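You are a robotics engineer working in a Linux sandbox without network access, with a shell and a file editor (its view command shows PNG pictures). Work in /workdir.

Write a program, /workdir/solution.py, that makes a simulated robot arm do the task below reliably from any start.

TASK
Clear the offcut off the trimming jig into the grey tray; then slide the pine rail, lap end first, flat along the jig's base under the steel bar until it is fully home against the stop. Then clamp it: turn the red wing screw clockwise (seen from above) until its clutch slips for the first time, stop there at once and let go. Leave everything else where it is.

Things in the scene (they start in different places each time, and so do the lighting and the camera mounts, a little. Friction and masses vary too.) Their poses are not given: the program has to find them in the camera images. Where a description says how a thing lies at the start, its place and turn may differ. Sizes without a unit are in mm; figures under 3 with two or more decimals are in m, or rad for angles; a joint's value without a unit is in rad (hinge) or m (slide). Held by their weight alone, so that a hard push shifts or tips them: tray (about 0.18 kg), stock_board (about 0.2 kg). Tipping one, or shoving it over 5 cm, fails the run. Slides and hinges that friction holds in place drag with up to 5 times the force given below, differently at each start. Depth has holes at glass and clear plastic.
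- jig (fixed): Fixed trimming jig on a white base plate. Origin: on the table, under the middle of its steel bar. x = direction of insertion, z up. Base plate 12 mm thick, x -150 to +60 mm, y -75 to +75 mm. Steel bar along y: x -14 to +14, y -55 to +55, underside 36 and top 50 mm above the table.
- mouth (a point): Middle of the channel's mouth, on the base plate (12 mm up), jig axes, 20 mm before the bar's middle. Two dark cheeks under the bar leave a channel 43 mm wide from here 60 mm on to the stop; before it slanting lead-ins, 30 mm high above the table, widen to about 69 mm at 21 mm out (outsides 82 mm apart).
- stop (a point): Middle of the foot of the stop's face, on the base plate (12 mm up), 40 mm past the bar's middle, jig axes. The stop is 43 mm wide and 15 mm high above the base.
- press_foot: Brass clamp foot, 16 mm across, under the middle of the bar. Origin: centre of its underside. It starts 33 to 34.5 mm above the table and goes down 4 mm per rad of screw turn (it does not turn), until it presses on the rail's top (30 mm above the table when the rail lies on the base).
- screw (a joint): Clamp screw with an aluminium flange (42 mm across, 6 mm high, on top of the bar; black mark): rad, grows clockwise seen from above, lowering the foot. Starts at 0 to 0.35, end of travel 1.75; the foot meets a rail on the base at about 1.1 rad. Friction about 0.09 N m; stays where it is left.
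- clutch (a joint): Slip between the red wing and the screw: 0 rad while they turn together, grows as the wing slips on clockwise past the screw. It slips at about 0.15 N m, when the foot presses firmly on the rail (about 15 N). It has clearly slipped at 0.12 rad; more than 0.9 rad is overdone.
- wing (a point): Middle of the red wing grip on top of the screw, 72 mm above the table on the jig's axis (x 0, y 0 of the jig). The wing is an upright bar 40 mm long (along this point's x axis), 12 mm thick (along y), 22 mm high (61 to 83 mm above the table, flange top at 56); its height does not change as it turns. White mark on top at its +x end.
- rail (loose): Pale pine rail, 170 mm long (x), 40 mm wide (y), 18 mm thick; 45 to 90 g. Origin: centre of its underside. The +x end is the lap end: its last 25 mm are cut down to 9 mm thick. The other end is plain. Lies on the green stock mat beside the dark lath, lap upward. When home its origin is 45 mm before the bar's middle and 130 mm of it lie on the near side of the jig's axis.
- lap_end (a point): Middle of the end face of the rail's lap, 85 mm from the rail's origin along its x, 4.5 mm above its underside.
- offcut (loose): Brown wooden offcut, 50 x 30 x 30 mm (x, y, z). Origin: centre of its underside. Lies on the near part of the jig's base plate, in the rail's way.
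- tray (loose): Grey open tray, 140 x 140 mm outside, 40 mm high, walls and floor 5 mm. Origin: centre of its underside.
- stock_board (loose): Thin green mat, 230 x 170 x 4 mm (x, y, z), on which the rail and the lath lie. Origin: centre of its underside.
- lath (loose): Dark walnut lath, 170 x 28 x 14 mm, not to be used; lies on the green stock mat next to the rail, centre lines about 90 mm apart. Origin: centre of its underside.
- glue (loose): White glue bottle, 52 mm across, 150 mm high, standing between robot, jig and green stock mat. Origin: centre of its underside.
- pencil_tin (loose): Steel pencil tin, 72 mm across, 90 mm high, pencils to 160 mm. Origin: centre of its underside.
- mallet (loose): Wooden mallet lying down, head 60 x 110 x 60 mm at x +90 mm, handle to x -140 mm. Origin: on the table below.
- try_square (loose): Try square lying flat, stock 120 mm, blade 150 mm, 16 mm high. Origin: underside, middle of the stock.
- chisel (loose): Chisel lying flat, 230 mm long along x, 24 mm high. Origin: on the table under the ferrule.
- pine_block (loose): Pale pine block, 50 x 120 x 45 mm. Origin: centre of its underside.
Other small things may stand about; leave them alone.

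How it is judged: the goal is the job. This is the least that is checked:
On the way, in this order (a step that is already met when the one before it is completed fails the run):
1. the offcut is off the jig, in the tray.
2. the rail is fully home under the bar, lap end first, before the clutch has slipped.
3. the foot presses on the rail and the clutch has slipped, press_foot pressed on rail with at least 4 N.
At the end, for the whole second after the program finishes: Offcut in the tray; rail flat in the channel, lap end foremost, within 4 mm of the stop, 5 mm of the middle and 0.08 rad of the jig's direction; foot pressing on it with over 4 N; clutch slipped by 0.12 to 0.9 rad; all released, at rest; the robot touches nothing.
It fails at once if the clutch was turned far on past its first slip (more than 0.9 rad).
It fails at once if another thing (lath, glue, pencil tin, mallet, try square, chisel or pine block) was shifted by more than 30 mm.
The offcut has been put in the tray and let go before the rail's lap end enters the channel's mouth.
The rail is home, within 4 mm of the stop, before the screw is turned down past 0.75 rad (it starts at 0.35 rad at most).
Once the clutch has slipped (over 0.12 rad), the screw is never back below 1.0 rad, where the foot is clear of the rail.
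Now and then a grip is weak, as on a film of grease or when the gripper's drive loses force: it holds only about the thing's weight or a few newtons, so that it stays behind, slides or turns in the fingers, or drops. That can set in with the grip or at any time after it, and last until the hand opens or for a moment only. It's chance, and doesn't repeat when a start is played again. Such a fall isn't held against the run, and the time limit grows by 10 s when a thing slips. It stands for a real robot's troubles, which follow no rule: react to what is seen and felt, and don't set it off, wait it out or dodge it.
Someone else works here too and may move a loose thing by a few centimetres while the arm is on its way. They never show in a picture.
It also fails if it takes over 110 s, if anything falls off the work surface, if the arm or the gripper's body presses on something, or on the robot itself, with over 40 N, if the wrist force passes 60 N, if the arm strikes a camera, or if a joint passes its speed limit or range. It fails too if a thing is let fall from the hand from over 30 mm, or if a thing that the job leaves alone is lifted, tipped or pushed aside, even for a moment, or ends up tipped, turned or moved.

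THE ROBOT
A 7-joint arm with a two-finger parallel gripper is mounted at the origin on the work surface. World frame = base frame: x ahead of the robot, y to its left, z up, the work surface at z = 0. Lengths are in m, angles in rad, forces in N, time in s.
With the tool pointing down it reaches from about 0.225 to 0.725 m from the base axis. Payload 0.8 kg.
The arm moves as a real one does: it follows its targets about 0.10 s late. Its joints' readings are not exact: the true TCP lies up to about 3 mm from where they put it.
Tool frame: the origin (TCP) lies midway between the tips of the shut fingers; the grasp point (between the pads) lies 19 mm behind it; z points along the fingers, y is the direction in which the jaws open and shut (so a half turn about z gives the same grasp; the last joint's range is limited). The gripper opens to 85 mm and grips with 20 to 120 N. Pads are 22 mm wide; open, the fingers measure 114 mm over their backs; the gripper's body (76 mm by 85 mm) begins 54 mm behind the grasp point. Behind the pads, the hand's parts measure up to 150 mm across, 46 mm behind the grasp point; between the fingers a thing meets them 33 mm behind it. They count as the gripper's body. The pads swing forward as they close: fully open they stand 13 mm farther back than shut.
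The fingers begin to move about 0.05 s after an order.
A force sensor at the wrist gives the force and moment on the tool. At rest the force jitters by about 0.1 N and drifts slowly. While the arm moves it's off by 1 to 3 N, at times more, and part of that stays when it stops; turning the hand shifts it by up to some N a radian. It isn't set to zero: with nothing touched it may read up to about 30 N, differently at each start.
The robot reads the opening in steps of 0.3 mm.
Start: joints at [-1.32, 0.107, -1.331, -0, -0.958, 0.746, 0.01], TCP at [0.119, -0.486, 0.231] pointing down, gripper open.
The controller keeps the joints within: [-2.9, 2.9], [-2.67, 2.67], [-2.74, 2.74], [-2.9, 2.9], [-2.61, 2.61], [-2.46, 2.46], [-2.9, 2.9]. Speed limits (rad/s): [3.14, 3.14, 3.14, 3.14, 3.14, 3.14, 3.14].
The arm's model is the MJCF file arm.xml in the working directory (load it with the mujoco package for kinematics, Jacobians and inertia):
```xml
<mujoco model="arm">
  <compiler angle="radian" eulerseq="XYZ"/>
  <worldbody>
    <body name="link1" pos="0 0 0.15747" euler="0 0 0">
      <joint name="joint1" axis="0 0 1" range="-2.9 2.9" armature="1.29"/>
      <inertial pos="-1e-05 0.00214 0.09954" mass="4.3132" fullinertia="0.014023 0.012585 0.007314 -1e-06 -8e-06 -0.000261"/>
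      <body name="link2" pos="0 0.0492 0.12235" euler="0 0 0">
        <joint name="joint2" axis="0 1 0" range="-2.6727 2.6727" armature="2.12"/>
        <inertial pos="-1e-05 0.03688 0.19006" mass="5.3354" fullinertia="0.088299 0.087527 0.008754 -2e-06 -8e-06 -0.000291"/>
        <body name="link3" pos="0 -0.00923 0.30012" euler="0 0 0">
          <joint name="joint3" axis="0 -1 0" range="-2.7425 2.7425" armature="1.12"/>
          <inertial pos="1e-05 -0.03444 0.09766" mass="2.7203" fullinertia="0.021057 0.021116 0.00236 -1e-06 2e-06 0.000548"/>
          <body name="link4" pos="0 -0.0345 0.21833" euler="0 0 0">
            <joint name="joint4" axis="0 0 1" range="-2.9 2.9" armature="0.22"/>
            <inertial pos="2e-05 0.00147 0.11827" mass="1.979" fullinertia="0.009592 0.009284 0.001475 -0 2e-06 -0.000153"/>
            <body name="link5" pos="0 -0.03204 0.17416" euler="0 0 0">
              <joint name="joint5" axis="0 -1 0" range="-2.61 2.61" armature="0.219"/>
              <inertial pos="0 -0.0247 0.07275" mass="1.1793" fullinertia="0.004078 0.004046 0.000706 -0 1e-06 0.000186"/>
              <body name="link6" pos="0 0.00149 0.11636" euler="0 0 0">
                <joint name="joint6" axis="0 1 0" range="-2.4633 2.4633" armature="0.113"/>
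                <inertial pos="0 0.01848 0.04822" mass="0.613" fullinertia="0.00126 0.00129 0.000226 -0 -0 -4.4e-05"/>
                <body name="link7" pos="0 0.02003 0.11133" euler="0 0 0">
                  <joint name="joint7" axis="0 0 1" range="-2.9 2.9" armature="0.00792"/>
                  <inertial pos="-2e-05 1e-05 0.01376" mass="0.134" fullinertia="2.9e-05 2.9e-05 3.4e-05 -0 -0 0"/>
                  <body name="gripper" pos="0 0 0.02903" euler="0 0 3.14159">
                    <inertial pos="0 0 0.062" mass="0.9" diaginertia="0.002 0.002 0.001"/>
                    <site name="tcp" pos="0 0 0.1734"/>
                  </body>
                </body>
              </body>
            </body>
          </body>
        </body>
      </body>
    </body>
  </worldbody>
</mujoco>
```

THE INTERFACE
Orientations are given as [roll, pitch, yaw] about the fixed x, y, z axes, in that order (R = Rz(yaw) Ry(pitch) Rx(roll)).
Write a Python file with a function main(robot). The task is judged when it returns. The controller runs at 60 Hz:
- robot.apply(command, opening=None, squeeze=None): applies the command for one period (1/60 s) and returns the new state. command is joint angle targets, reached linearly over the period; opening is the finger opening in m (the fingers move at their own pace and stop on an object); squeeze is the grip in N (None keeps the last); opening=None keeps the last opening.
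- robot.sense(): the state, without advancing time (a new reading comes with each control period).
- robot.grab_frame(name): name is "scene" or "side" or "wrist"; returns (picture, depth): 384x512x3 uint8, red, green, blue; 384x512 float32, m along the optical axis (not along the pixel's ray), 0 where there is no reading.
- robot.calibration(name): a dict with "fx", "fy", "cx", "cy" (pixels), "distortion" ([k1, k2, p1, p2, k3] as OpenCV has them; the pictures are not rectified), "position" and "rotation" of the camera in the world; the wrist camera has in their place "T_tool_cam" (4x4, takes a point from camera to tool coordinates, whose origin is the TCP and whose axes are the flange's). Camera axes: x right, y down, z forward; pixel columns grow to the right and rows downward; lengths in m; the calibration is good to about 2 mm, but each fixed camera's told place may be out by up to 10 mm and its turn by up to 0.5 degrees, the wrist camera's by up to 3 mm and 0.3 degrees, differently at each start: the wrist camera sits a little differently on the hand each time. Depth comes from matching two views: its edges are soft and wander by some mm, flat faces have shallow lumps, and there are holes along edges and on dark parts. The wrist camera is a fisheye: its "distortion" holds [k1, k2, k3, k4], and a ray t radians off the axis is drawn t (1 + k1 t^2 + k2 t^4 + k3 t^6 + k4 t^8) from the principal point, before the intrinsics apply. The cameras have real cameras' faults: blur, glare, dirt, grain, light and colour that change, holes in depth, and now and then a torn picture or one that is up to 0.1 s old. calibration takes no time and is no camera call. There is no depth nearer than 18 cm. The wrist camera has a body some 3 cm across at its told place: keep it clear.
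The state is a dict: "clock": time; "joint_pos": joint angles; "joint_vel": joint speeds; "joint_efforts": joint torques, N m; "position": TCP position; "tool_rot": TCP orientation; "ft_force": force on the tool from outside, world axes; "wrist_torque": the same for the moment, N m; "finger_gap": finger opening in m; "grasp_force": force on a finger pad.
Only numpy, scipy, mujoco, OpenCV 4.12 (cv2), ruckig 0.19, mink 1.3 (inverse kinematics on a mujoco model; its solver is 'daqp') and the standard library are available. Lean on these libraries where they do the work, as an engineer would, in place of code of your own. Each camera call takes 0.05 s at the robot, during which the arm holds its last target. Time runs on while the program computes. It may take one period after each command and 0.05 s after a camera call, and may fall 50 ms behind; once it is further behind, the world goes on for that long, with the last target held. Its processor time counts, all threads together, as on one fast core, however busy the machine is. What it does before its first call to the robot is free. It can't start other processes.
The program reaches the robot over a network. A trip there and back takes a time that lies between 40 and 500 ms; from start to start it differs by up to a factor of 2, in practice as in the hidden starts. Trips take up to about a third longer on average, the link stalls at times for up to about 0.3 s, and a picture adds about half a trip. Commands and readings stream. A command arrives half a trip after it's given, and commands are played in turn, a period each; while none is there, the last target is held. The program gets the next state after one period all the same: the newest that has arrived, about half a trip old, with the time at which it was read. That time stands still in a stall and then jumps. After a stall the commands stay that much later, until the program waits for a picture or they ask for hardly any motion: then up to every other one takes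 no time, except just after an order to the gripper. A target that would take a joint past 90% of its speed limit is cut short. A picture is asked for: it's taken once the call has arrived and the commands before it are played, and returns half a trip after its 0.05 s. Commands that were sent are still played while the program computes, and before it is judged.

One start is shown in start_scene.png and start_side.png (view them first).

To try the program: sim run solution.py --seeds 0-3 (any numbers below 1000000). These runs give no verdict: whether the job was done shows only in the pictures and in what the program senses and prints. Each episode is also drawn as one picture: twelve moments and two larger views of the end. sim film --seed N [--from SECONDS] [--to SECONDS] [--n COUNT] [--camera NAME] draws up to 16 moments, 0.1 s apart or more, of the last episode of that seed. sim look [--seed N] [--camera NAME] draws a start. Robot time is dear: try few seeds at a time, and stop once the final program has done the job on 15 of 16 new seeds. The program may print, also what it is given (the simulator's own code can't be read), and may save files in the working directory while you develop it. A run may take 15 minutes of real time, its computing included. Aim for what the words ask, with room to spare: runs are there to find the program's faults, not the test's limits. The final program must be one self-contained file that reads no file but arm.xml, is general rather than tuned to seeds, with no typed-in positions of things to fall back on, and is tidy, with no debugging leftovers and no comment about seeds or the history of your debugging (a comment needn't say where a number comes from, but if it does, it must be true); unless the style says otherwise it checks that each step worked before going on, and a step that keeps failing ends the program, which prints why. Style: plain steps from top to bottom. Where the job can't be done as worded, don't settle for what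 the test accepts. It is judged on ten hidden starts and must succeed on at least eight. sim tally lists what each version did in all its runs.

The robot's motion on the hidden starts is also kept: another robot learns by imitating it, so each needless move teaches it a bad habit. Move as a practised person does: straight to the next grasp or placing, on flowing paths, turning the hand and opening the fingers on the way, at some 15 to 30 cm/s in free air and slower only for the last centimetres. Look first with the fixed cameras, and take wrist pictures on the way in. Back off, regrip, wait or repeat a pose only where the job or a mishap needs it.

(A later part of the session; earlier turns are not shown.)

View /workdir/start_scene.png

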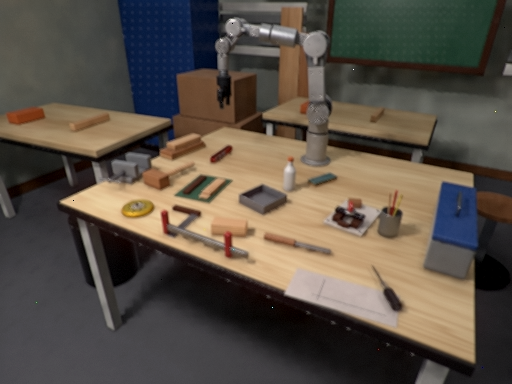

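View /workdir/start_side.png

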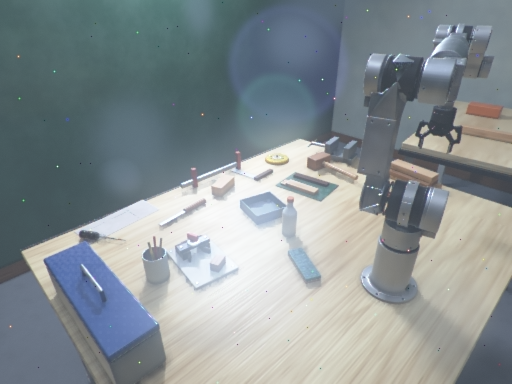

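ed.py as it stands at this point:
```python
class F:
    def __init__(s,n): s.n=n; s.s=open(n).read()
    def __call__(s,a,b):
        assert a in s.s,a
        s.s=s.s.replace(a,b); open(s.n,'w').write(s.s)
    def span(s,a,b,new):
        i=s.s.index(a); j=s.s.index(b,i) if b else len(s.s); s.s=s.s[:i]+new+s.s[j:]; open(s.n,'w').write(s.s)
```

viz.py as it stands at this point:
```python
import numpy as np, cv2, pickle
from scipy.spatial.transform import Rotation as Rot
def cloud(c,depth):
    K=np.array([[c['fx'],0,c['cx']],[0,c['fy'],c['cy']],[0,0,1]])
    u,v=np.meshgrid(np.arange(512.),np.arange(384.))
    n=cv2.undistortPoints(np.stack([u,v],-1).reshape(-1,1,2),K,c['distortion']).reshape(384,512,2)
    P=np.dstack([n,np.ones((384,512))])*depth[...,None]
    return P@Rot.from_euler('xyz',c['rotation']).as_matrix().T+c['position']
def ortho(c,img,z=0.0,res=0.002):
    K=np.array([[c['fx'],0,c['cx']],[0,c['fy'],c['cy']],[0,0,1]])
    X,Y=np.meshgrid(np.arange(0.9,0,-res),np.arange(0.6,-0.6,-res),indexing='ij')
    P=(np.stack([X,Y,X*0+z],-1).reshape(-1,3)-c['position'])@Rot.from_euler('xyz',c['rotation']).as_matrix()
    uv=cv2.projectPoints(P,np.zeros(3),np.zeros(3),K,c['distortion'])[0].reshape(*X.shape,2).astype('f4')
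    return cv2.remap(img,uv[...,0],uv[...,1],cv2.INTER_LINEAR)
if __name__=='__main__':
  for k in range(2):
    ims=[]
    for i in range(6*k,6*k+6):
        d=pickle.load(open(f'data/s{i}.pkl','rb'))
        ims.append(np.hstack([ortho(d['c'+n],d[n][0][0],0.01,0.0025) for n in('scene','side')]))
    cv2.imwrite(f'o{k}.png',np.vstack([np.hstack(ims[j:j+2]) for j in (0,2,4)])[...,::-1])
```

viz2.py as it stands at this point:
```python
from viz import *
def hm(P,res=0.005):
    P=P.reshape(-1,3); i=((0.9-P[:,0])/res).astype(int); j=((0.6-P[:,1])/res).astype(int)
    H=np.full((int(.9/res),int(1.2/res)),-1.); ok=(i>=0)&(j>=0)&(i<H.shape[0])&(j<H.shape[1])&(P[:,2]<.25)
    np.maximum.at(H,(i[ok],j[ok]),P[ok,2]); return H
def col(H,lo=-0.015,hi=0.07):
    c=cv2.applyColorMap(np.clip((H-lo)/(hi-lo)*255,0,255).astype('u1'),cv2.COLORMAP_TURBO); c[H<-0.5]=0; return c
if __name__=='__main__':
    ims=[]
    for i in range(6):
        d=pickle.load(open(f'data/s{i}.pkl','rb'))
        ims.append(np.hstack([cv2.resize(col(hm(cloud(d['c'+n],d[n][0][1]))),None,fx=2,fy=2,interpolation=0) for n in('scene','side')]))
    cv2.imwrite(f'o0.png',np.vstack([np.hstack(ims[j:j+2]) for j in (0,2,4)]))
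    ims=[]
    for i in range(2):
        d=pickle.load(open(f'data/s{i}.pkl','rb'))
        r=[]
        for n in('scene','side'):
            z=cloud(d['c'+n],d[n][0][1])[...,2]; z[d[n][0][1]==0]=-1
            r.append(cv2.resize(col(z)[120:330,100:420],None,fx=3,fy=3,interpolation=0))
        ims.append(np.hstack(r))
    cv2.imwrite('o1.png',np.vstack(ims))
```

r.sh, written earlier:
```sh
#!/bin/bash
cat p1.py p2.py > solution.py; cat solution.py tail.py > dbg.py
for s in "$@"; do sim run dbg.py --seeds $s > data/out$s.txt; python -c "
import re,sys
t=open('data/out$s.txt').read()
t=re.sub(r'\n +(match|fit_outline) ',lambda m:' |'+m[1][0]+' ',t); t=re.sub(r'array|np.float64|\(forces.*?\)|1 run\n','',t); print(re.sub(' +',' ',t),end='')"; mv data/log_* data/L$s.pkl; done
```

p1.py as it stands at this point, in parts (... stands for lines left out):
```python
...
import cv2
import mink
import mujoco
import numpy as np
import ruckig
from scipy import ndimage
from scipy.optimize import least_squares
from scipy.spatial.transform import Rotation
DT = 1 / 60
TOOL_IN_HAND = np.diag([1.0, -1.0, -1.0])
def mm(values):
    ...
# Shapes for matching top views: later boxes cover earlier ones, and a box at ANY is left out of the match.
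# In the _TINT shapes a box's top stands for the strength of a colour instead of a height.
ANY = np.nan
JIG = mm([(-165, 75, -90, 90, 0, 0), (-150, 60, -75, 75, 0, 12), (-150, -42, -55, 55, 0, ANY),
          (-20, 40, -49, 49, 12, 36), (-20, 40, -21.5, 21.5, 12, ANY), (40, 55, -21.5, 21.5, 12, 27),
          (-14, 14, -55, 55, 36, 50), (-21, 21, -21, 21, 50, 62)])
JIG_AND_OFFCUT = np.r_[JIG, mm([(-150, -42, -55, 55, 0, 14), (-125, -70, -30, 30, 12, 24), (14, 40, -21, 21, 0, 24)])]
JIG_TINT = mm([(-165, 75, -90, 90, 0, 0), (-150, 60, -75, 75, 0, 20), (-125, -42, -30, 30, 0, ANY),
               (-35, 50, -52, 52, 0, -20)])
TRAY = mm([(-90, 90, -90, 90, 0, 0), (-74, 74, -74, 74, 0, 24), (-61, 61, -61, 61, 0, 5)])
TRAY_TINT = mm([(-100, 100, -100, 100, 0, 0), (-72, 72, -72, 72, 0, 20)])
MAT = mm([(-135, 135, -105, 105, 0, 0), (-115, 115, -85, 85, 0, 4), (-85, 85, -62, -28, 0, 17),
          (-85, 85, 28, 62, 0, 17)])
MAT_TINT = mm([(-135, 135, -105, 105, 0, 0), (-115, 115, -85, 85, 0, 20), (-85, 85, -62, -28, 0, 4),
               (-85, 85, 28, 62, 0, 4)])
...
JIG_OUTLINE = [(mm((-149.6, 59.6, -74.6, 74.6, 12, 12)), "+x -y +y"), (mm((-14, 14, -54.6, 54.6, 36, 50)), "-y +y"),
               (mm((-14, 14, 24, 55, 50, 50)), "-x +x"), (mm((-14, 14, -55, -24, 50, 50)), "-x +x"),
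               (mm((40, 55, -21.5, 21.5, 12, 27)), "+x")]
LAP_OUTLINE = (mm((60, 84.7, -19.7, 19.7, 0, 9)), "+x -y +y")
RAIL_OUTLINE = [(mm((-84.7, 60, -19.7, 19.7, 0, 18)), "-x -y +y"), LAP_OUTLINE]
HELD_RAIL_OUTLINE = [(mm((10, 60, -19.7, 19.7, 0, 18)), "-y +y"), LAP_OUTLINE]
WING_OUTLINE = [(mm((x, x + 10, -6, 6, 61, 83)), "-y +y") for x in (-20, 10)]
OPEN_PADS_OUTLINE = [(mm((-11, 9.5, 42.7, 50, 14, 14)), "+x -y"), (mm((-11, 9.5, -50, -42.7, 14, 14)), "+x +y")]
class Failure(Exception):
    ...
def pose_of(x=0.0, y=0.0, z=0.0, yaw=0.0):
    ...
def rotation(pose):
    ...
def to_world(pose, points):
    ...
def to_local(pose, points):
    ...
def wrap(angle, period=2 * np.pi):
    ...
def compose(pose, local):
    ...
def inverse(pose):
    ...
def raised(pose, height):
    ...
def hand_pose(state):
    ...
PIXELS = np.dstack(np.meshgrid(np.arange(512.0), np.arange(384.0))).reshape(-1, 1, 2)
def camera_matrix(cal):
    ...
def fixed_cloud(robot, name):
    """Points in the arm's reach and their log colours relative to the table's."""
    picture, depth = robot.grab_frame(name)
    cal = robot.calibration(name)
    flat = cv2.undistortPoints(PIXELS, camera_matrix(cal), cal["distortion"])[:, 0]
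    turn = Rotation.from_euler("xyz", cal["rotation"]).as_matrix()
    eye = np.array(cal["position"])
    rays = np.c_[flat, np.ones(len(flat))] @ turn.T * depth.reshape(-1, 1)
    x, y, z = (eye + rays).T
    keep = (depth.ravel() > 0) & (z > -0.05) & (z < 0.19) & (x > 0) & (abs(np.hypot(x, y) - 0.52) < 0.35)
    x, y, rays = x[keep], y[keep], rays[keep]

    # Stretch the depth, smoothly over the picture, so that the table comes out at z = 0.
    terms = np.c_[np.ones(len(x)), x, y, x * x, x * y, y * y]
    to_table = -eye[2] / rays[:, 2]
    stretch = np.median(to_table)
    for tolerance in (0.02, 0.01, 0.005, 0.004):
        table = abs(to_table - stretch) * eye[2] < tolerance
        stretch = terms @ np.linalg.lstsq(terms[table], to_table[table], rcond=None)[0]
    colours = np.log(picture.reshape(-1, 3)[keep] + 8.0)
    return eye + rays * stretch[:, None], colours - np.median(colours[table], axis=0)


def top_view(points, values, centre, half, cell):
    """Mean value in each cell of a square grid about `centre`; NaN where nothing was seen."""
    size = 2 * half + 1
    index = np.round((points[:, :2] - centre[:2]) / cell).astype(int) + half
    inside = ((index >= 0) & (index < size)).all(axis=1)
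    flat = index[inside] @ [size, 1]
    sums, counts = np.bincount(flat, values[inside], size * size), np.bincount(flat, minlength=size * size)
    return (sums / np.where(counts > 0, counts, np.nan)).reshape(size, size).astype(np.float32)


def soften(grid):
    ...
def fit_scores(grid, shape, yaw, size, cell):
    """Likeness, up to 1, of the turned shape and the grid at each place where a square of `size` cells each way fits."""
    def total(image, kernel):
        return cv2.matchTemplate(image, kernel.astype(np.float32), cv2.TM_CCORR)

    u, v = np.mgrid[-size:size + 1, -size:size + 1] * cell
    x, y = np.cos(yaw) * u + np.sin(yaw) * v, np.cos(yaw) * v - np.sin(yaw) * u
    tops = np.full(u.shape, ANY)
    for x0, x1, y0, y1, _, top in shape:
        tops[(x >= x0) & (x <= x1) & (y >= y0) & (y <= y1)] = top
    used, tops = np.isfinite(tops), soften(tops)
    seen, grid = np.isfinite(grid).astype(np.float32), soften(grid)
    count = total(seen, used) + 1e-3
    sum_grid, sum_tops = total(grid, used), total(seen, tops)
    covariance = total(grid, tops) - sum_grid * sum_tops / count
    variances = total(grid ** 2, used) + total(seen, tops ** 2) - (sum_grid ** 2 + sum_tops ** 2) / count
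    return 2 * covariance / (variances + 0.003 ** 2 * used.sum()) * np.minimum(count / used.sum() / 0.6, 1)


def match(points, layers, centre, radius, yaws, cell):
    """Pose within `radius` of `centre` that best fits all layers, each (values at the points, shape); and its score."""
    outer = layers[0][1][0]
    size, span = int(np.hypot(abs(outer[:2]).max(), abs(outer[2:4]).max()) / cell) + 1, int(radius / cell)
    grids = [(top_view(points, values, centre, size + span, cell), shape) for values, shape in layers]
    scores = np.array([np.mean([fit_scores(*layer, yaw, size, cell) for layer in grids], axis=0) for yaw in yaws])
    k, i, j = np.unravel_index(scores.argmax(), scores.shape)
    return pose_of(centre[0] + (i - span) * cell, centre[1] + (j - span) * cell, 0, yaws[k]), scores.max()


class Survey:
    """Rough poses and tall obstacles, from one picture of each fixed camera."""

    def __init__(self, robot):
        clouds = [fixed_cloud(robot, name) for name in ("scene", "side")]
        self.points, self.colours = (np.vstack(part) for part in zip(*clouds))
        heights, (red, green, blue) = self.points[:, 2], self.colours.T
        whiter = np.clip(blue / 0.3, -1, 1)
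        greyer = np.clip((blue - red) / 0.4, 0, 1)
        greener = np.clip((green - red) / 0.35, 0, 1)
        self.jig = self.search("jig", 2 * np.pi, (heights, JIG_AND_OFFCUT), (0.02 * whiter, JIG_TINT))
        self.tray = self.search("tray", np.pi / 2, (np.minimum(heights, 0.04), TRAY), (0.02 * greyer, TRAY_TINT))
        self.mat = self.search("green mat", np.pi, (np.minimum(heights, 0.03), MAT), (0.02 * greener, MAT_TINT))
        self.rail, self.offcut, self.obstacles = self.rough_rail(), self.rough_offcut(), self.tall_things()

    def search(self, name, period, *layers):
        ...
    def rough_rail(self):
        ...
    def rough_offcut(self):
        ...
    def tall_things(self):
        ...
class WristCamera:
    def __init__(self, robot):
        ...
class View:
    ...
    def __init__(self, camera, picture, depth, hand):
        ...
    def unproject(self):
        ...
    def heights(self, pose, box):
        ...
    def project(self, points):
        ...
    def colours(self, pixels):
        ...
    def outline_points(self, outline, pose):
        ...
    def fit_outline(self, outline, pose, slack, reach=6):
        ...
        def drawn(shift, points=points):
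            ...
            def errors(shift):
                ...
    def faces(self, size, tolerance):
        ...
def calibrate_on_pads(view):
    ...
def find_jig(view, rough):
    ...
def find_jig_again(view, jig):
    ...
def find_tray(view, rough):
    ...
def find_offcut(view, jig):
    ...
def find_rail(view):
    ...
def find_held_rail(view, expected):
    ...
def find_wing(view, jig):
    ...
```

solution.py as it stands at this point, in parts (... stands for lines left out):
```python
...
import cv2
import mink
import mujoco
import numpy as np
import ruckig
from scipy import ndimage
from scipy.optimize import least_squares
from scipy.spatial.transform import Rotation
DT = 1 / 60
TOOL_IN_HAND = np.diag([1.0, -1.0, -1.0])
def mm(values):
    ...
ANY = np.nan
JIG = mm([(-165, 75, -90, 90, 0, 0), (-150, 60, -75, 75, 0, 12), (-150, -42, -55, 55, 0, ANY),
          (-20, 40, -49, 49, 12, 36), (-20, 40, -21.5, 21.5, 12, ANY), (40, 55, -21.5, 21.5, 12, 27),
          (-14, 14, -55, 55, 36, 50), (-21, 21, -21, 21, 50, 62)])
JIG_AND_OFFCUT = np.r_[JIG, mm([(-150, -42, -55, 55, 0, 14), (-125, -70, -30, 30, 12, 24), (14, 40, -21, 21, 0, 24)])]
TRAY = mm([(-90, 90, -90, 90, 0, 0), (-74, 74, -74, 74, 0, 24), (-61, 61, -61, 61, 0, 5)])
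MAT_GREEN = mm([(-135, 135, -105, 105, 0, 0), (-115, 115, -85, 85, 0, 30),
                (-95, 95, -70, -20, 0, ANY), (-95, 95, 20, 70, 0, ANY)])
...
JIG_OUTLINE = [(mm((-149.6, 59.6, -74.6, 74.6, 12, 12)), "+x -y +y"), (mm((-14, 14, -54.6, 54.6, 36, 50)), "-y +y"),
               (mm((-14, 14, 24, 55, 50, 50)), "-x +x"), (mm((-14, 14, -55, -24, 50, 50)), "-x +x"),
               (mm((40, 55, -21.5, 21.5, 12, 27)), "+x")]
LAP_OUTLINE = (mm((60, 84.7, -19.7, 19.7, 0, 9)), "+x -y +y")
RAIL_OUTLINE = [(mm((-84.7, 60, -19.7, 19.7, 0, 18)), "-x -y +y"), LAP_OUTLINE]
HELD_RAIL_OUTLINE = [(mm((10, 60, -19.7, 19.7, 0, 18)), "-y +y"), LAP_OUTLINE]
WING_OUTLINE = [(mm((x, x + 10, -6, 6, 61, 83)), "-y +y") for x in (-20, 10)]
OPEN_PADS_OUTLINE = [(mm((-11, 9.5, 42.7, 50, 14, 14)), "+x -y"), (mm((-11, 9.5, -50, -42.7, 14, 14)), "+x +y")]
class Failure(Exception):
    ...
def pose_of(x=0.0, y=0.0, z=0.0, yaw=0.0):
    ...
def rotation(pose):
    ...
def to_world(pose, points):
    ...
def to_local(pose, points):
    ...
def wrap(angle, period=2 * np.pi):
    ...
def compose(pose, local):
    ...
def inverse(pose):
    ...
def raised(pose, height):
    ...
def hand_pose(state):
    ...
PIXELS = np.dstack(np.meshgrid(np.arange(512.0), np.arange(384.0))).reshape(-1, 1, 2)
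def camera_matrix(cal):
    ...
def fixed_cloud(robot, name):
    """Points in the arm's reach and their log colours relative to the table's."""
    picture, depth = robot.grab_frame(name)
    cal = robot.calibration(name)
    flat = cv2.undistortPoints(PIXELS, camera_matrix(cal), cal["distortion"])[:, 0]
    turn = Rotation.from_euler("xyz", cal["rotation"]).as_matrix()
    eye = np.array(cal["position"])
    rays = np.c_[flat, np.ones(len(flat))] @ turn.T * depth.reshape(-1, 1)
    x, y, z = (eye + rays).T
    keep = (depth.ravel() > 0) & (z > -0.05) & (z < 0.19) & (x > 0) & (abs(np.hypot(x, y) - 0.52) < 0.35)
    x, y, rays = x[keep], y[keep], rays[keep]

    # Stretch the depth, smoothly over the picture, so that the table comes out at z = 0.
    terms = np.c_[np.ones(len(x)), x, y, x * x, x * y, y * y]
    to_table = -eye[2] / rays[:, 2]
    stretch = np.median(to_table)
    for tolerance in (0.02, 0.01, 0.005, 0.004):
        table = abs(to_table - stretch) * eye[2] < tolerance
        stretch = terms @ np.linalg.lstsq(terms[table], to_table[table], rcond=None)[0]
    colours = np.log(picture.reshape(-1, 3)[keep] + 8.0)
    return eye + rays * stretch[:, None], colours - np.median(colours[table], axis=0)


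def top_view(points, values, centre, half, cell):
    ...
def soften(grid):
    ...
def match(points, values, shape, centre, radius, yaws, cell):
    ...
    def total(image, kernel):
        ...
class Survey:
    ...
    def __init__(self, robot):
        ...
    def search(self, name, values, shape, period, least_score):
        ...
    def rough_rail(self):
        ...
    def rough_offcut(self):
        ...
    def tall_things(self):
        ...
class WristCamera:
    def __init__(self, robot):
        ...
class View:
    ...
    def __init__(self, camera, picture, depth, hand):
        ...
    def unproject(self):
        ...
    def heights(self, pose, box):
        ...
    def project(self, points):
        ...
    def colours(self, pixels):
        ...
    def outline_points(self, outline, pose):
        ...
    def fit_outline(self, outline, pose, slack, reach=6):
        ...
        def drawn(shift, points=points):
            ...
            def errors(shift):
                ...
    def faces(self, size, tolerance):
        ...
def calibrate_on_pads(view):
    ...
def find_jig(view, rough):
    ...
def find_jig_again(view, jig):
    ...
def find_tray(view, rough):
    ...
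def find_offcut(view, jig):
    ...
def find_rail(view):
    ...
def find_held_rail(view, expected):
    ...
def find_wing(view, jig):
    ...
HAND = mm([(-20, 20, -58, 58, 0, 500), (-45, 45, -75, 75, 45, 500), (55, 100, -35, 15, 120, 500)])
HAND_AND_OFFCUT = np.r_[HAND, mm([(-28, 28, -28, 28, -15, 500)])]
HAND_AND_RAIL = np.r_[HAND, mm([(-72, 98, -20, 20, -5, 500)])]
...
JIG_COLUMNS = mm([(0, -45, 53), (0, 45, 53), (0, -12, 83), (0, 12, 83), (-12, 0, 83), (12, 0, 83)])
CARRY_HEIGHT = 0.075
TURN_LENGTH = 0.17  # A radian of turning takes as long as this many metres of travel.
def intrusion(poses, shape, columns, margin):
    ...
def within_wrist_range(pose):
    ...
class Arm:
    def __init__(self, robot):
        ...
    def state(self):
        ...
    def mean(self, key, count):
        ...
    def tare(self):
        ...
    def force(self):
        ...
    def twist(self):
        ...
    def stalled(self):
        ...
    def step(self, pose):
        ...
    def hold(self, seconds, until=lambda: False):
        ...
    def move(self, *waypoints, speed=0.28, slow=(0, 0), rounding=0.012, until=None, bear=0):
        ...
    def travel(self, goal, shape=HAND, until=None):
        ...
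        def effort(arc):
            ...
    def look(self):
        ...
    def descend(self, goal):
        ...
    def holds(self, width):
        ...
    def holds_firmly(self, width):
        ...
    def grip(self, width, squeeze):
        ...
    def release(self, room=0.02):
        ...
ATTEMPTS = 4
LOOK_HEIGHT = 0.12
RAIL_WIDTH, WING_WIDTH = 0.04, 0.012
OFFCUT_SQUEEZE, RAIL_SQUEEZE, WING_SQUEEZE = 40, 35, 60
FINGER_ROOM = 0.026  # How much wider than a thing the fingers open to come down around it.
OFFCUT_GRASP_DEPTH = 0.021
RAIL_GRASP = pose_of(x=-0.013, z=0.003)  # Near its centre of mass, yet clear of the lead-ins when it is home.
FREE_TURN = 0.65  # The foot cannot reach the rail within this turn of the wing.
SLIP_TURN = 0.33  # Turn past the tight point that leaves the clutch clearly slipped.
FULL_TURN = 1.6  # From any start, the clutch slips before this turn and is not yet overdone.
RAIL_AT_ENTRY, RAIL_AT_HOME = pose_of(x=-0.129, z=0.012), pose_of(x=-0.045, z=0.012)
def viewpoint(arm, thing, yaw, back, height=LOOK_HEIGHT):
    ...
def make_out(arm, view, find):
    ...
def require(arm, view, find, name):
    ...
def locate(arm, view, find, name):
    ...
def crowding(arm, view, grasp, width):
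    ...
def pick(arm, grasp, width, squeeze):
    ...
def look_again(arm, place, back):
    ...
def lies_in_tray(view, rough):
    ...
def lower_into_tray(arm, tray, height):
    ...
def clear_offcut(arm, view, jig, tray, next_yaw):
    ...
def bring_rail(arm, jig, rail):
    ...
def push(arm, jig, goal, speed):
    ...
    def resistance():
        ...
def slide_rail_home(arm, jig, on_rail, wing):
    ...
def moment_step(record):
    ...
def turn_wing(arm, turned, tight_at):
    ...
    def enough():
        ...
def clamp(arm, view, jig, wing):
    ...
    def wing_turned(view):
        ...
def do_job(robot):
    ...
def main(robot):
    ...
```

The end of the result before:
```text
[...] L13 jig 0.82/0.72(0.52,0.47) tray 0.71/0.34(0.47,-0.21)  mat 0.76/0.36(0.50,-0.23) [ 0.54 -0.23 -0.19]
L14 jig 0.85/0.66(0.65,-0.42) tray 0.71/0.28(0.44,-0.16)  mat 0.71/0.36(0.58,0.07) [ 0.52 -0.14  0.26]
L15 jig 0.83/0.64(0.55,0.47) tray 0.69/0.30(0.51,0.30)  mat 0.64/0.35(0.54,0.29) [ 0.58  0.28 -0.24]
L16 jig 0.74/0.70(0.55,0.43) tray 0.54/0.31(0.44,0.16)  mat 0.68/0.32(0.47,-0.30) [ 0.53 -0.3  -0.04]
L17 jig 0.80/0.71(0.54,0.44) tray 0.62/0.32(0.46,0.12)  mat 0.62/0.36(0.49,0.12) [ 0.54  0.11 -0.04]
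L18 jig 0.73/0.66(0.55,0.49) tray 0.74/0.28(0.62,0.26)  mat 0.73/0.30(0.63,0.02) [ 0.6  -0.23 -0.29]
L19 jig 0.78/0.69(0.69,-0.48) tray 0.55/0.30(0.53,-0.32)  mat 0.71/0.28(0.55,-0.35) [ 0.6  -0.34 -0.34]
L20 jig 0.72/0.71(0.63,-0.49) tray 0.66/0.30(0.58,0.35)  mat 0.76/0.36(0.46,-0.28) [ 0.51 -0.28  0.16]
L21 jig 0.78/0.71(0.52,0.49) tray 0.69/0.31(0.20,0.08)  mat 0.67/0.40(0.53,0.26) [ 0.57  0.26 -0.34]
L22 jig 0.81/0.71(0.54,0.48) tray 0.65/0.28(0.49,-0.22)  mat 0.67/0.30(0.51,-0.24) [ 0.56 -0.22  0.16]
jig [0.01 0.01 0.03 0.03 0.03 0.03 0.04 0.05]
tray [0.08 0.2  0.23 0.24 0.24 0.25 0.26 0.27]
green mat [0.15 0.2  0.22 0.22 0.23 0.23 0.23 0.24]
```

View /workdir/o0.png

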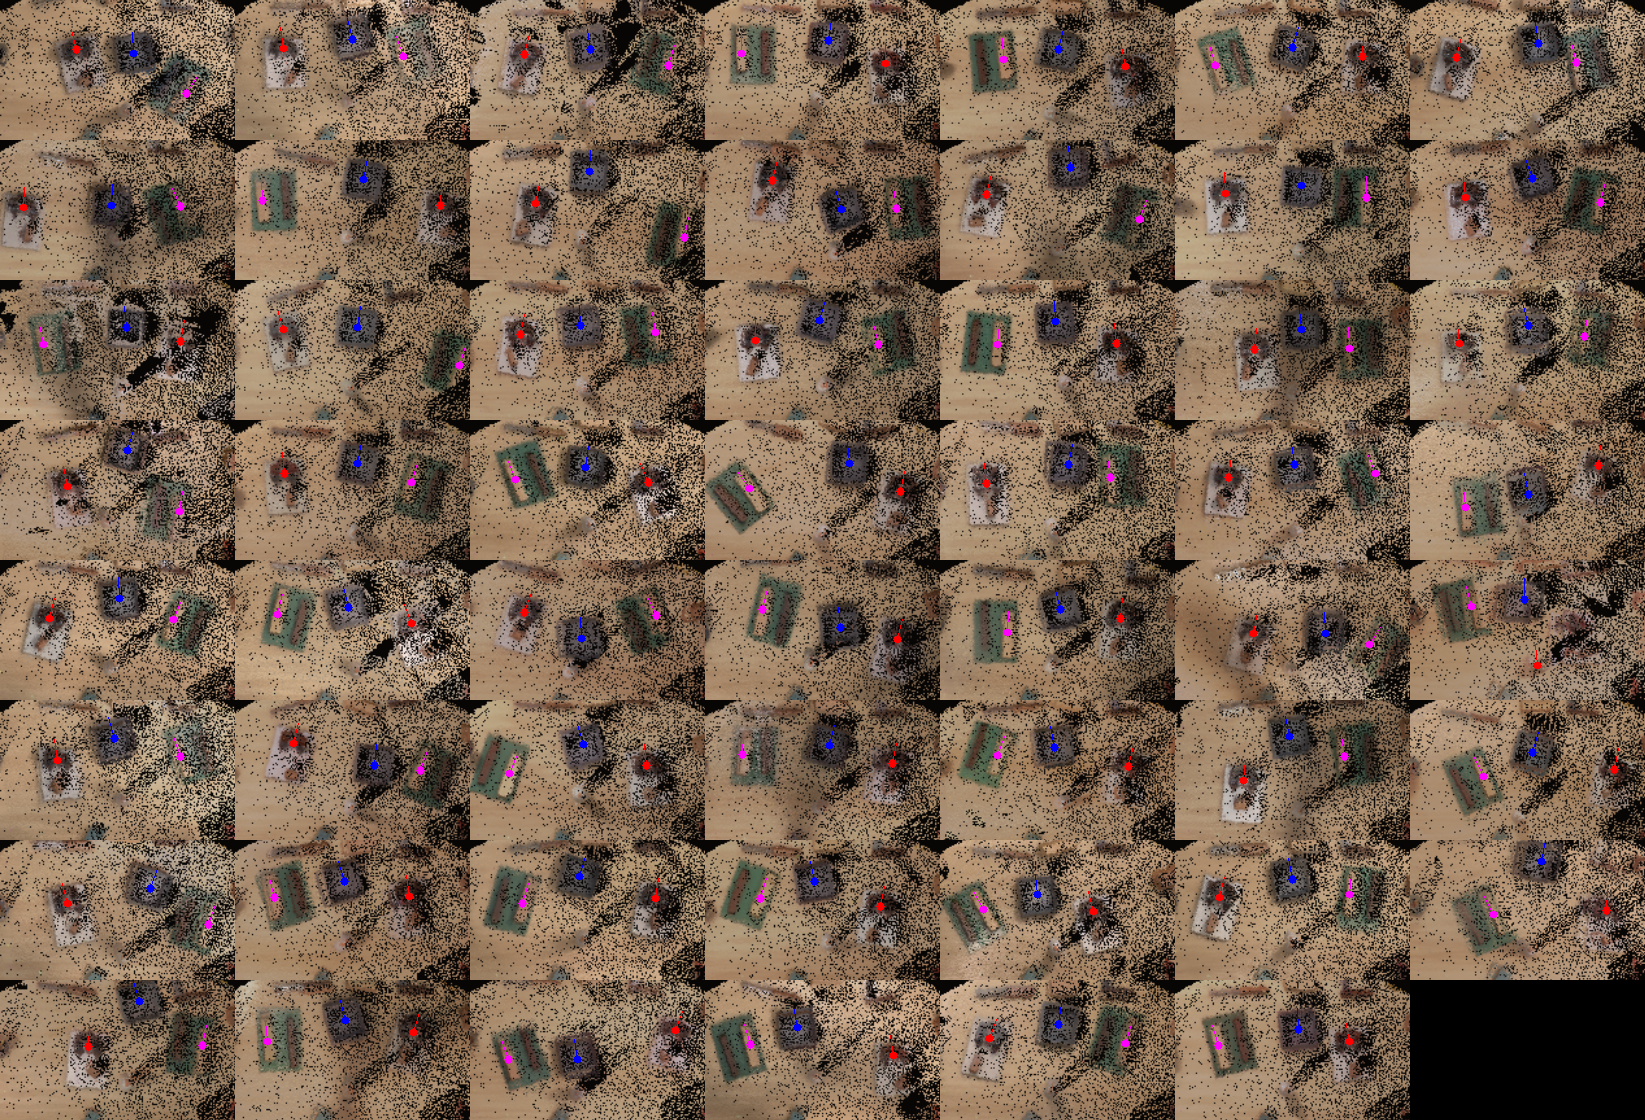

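```bash
cd /workdir; python - <<'E'
from ed import F
p=F('p1.py')
p.span("JIG_TINT = ","TRAY = ",'''JIG_FOOTPRINT = mm([(-175, 85, -100, 100, 0, 0), (-150, 60, -75, 75, 0, 13)])
JIG_TINT = np.r_[JIG_FOOTPRINT, mm([(-125, -42, -30, 30, 0, ANY), (-40, 55, -55, 55, 0, ANY)])]
''')
p("        whiter = np.clip(blue / 0.3, -1, 1)\n","")
p('''(heights, JIG_AND_OFFCUT), (0.02 * whiter, JIG_TINT))''','''(np.minimum(heights, 0.015), JIG_FOOTPRINT),
                               (heights, JIG_AND_OFFCUT), (0.02 * greyer, JIG_TINT))''')
E
sed -i 's/size=19/size=21/' t10.py; OPENBLAS_NUM_THREADS=1 python t10.py | cut -c1-38,94-
python - <<'E'
import pickle,cv2,numpy as np
from viz import cloud
from viz2 import col
d=pickle.load(open('data/s110.pkl','rb')); r=[]
for n in ('scene','side'):
    z=cloud(d['c'+n],d[n][0][1])[...,2]; z[d[n][0][1]==0]=-1
    r.append(np.hstack([d[n][0][0][...,::-1],col(z,-.03,.08)]))
cv2.imwrite('o1.png',cv2.resize(np.vstack(r),None,fx=1.6,fy=1.6))
E
```

View /workdir/o1.png

```text
g_0.55482 jig 0.83/0.68(0.50,0.13) tra 0.15 0.21]
g_0.55684 jig 0.78/0.67(0.50,0.26) tra0.27 0.06]
g_0.56005 jig 0.80/0.58(0.48,0.26) tra  0.24 -0.19]
g_0.56246 jig 0.77/0.56(0.45,-0.26) tr.55 -0.25  0.06]
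g_0.56339 jig 0.75/0.57(0.60,-0.06) tr54 -0.27  0.11]
g_0.56355 jig 0.73/0.56(0.63,0.05) tra -0.28 -0.14]
g_0.56546 jig 0.82/0.65(0.48,0.29) tra8  0.27 -0.24]
g_0.56611 jig 0.80/0.65(0.43,0.37) tra  0.36 -0.09]
g_0.56626 jig 0.73/0.54(0.63,-0.10) tr.55 -0.34 -0.14]
g_0.56637 jig 0.76/0.59(0.45,0.22) tra  0.2  -0.19]
g_0.56691 jig 0.79/0.60(0.54,0.20) tra  0.19 -0.14]
g_0.56898 jig 0.80/0.58(0.48,0.29) tra  0.27 -0.24]
g_0.56975 jig 0.84/0.70(0.49,0.25) tra0.26 0.01]
g_0.57113 jig 0.80/0.62(0.47,0.23) tra0.24 0.11]
g_0.57396 jig 0.74/0.54(0.62,-0.10) tr.57 -0.24 -0.14]
g_0.57619 jig 0.80/0.64(0.51,0.23) tra 0.27 0.21]
g_0.57740 jig 0.80/0.57(0.48,0.27) tra  0.26 -0.14]
g_0.57755 jig 0.81/0.63(0.46,0.25) tra0.26 0.11]
g_0.57902 jig 0.69/0.50(0.45,-0.23) tr.56 -0.23 -0.04]
g_0.57968 jig 0.79/0.63(0.43,0.14) tra0.15 0.06]
g_0.58137 jig 0.73/0.57(0.45,0.25) tra0.26 0.06]
g_0.58232 jig 0.75/0.53(0.44,0.18) tra0.18 0.11]
g_0.58396 jig 0.79/0.58(0.49,0.26) tra0.26 0.11]
g_0.58719 jig 0.81/0.61(0.46,-0.26) tr.56 -0.24  0.26]
g_0.58886 jig 0.74/0.51(0.42,-0.29) tr52 -0.3  -0.24]
g_0.58890 jig 0.76/0.60(0.45,0.27) tra 0.27 0.06]
g_0.59334 jig 0.80/0.63(0.47,0.26) tra  0.24 -0.14]
g_0.59624 jig 0.71/0.53(0.52,-0.26) tr62 -0.28 -0.24]
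g_0.59911 jig 0.82/0.59(0.46,0.29) tra  0.26 -0.24]
g_0.59994 jig 0.72/0.56(0.46,-0.28) tr.55 -0.23  0.31]
s0.pkl jig 0.82/0.62(0.50,0.28) tray 0.24 -0.29]
s1.pkl jig 0.76/0.58(0.48,-0.08) tray -0.29 -0.24]
s10.pkl jig 0.80/0.59(0.47,-0.24) tray -0.24 -0.09]
s11.pkl jig 0.74/0.57(0.41,0.18) tray  0.15 -0.29]
s110.pkl jig 0.56/0.52(0.74,-0.04) tra4 -0.17  0.31]
s111.pkl jig 0.80/0.65(0.46,0.23) tray.23 0.11]
s2.pkl jig 0.77/0.58(0.53,0.25) tray 0.23 -0.24]
s3.pkl jig 0.77/0.56(0.44,-0.24) tray  -0.23  0.11]
s4.pkl jig 0.75/0.51(0.45,-0.25) tray -0.26 -0.19]
s5.pkl jig 0.75/0.56(0.44,-0.26) tray 0.28 -0.24]
s6.pkl jig 0.83/0.66(0.38,0.19) tray 0.18 -0.09]
s7.pkl jig 0.70/0.50(0.43,-0.32) tray -0.34 -0.19]
s8.pkl jig 0.83/0.60(0.45,0.17) tray 09 0.21]
s9.pkl jig 0.70/0.50(0.48,-0.22) tray -0.22  0.11]
L12 jig 0.78/0.59(0.47,-0.26) tray 0.67 -0.19]
L13 jig 0.79/0.57(0.44,-0.21) tray 0.7.23 -0.14]
L14 jig 0.80/0.56(0.42,-0.16) tray 0.714  0.26]
L15 jig 0.80/0.62(0.48,0.31) tray 0.69 -0.24]
L16 jig 0.69/0.54(0.42,-0.31) tray 0.529  0.11]
L17 jig 0.75/0.53(0.43,0.11) tray 0.62 -0.09]
L18 jig 0.74/0.51(0.50,-0.21) tray 0.73 -0.29]
L19 jig 0.74/0.53(0.50,-0.31) tray 0.5.35 -0.34]
L20 jig 0.71/0.53(0.40,-0.28) tray 0.628  0.01]
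L21 jig 0.75/0.57(0.47,0.29) tray 0.69 -0.29]
L22 jig 0.76/0.55(0.46,-0.24) tray 0.6.22  0.11]
jig [0.04 0.11 0.14 0.15 0.15 0.15 0.1
tray [0.08 0.2  0.23 0.24 0.24 0.25 0.
green mat [0.15 0.2  0.22 0.22 0.23 0.
```

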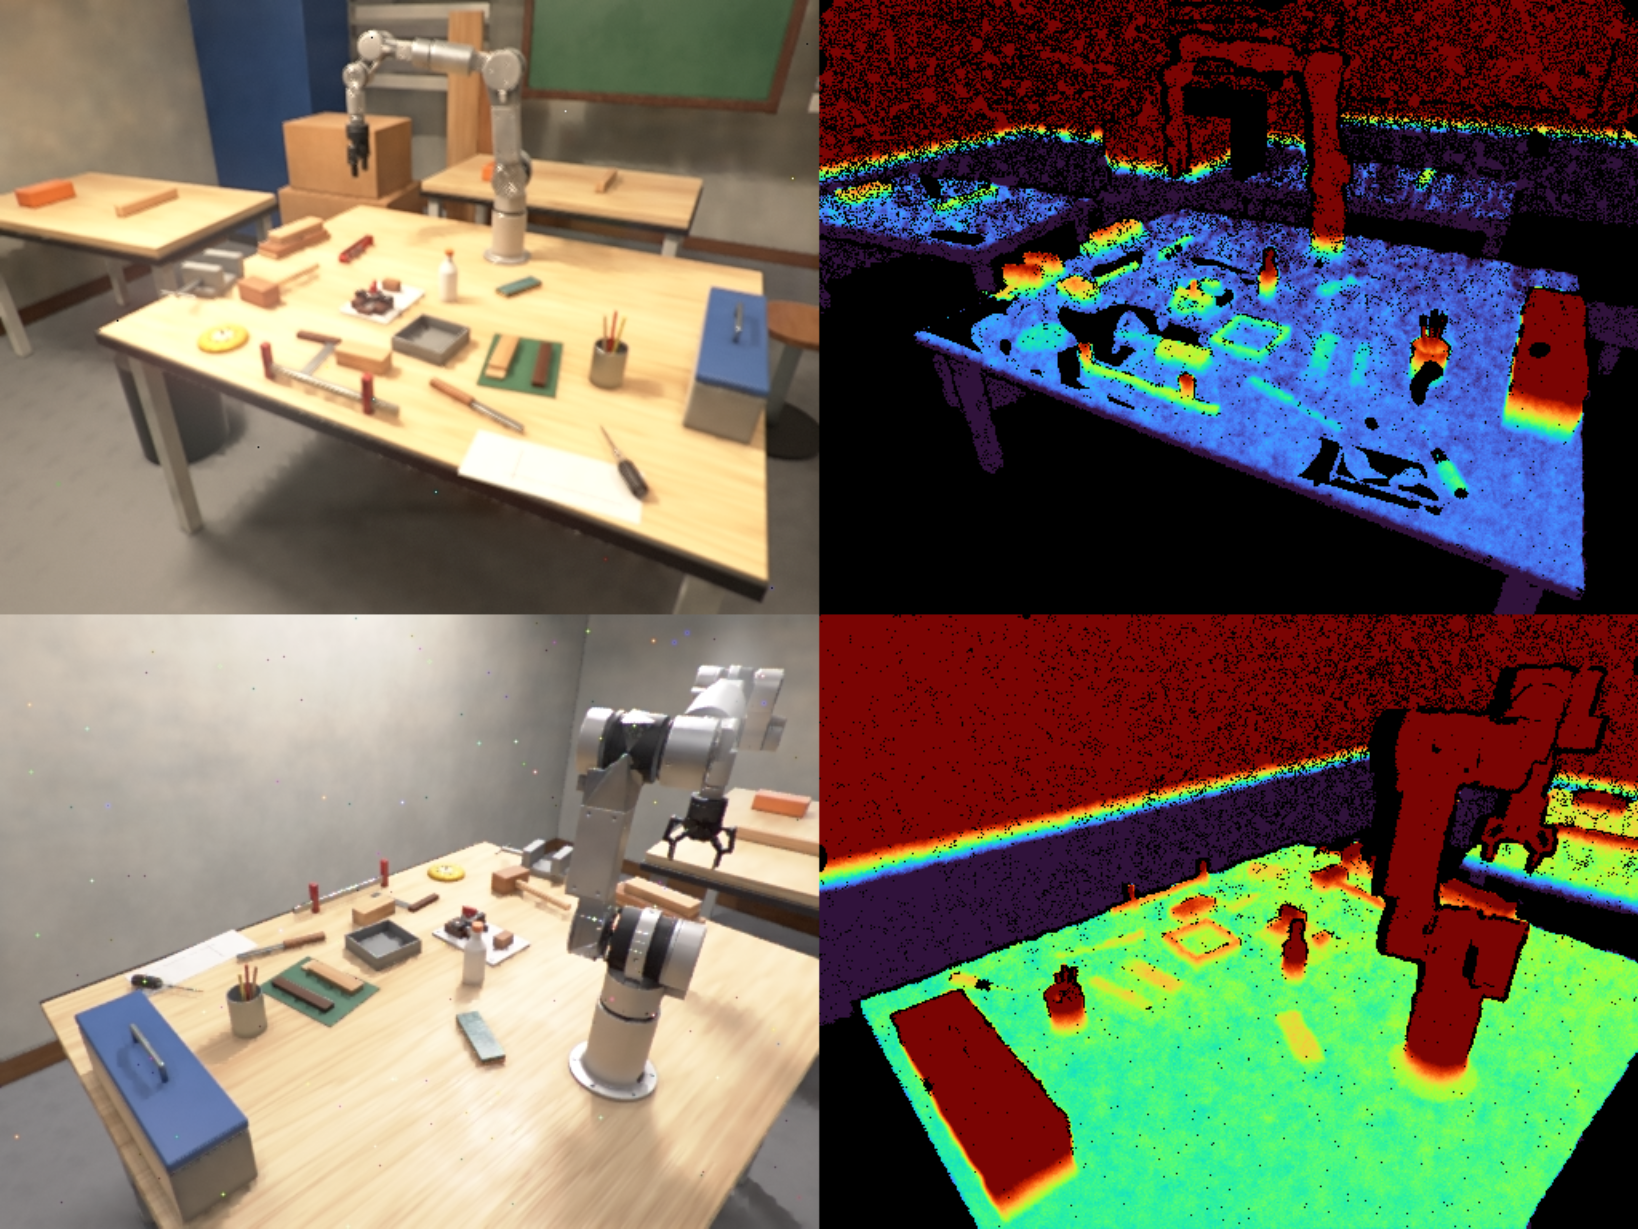

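```bash
cd /workdir; cat > t11.py <<'E'
import p1,inspect
from p1 import *
exec(open('t10.py').read().split('out=[]')[0].split('import pickle')[0]+'import pickle'+open('t10.py').read().split('out=[]')[0].split('import pickle')[1])
src=inspect.getsource(fixed_cloud).replace("return eye + rays * stretch[:, None],","return eye + rays * stretch[:, None], eye + rays + np.outer(rays[:,2]*(stretch-1),[0,0,1]),")
exec(src)
R={a:[] for a in (0,.3,.6,1)}
for f,d in D:
    C=[fixed_cloud(Fake(d),n) for n in ('scene','side')]
    for a in R:
        G=[]
        for s,v,_ in C:
            P=a*s+(1-a)*v; g=top_view(P,np.clip(P[:,2],0,.03),pose_of(.52),80,.005); m=np.isfinite(g); G.append(np.where(m,g-.005,0).astype('f4'))
        G=[cv2.GaussianBlur(g,(0,0),1.5) for g in G]
        r=cv2.matchTemplate(G[0],G[1][16:-16,16:-16],cv2.TM_CCOEFF); R[a].append((np.array(np.unravel_index(r.argmax(),r.shape))-16)*5)
for a,v in R.items(): v=np.array(v); n=np.linalg.norm(v,axis=1); print(a,v.mean(0),v.std(0),np.sort(n)[-8:],v[[f for f,_ in D].index('data/s110.pkl')])
E
OPENBLAS_NUM_THREADS=1 python t11.py
```

```text
0 [2.36 0.27] [8.89 8.11] [15.81 18.03 18.03 18.03 18.03 20.   20.62 22.36] [-10  15]
0.3 [2.45 0.55] [8.63 8.77] [18.03 18.03 18.03 18.03 18.03 20.62 22.36 26.93] [-10  25]
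0.6 [2.09 0.64] [ 9.94 10.05] [20.62 20.62 20.62 21.21 21.21 21.21 25.   31.62] [-10  30]
1 [1.73 1.18] [12.69 12.43] [25.   25.5  25.5  25.5  25.5  30.41 32.02 41.23] [-10  40]
```

```bash
cd /workdir; python - <<'E'
from ed import F
p=F('p1.py')
p.span("    eye = np.array(cal[\"position\"])","def top_view",'''    points = cal["position"] + np.c_[flat, np.ones(len(flat))] @ turn.T * depth.reshape(-1, 1)
    x, y, z = points.T
    keep = (depth.ravel() > 0) & (z > -0.05) & (z < 0.19) & (x > 0) & (abs(np.hypot(x, y) - 0.52) < 0.35)
    x, y, z = points[keep].T

    # Measure heights from a smooth surface fitted to the table.
    terms = np.c_[np.ones(len(x)), x, y, x * x, x * y, y * y]
    surface = np.median(z)
    for tolerance in (0.02, 0.01, 0.005, 0.004):
        table = abs(z - surface) < tolerance
        surface = terms @ np.linalg.lstsq(terms[table], z[table], rcond=None)[0]
    colours = np.log(picture.reshape(-1, 3)[keep] + 8.0)
    return np.c_[x, y, z - surface], colours - np.median(colours[table], axis=0)


''')
p("class Survey:",'''def disagreement(first, second):
    """The sideways shift that lays the second cloud on the first."""
    cell, span = 0.005, 8
    grids = [top_view(points, np.clip(points[:, 2], 0, 0.03) - 0.005, pose_of(x=0.5), 80, cell)
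             for points in (first, second)]
    first, second = (cv2.GaussianBlur(np.nan_to_num(grid), (0, 0), 1.5) for grid in grids)
    likeness = cv2.matchTemplate(first, second[span:-span, span:-span], cv2.TM_CCOEFF)
    return np.r_[np.array(np.unravel_index(likeness.argmax(), likeness.shape)) - span, 0] * cell


class Survey:''')
p.span("        clouds = [fixed_cloud","        heights, (red",'''        (scene, scene_colours), (side, side_colours) = (fixed_cloud(robot, name) for name in ("scene", "side"))
        shift = disagreement(scene, side)
        self.points, self.colours = np.r_[scene - shift / 2, side + shift / 2], np.r_[scene_colours, side_colours]
''')
p('''    """Likeness, up to 1, of the turned shape and the grid at each place where a square of `size` cells each way fits."""''','''    """Likeness, up to 1, of the grid and the turned shape, wherever `size` cells each way fit in the grid."""''')
p("    outer = layers[0][1][0]\n    size, span = int(np.hypot(abs(outer[:2]).max(), abs(outer[2:4]).max()) / cell) + 1, int(radius / cell)",
  "    extent = abs(np.vstack([shape for _, shape in layers])).max(axis=0)\n    size, span = int(np.hypot(extent[:2].max(), extent[2:4].max()) / cell), int(radius / cell)")
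E
OPENBLAS_NUM_THREADS=1 python t10.py > t10.out; grep 's11[01]' t10.out; tail -3 t10.out; grep '^L' t10.out | cut -c1-4,94- | while read a b; do echo $a $b $(grep -m1 find_jig_again data/out${a#L}.txt); done; awk '{print $3}' t10.out | sort | head -8 | tr '\n' ' '
```

View /workdir/o0.png

```text
s110.pkl jig 0.69/0.51(0.56,0.20) tray 0.55/0.27(0.62,0.28)  mat 0.73/0.29(0.49,0.24) [ 0.53 -0.18  0.06]
s111.pkl jig 0.83/0.64(0.45,0.23) tray 0.68/0.30(0.48,0.22)  mat 0.61/0.33(0.51,0.22) [0.56 0.23 0.06]
jig [0.15 0.15 0.15 0.15 0.15 0.15 0.16 0.16]
tray [0.24 0.24 0.25 0.26 0.28 0.29 0.3  0.31]
green mat [0.15 0.22 0.24 0.27 0.28 0.28 0.28 0.28]
L12 7 -0.19] find_jig_again [ 0.5615 -0.27 -0.0029 0. 0. -0.1914]
L13 .23 -0.14] find_jig_again [ 0.5446 -0.2274 -0.0015 0. 0. -0.1401]
L14 15 0.21] find_jig_again [ 0.5093 -0.1435 -0.002 0. 0. 0.2199]
L15 -0.24] find_jig_again [ 0.5799 0.2742 -0.0004 0. 0. -0.2708]
L16 29 -0.04] find_jig_again [ 0.5039 -0.2927 -0.002 0. 0. -0.0874]
L17 -0.04] find_jig_again [ 0.5294 0.1159 -0.0026 0. 0. -0.0786]
L18 4 -0.29] find_jig_again [ 0.5977 -0.2503 -0.0022 0. 0. -0.2475]
L19 34 -0.29] find_jig_again [ 0.5915 -0.3368 -0.0015 0. 0. -0.2644]
L20 28 0.06] find_jig_again [ 0.4914 -0.2729 0.0002 0. 0. 0.0174]
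L21 6 -0.24] find_jig_again [ 0.587 0.2613 -0.0013 0. 0. -0.2405]
L22 .23 0.11] find_jig_again [ 0.5679 -0.2242 -0.0027 0. 0. 0.0974]
0.15 0.24 0.69/0.51(0.56,0.20) 0.70/0.50(0.52,0.23) 0.71/0.56(0.45,-0.28) 0.72/0.52(0.62,0.04) 0.72/0.54(0.46,-0.23) 0.74/0.52(0.59,-0.08)
```

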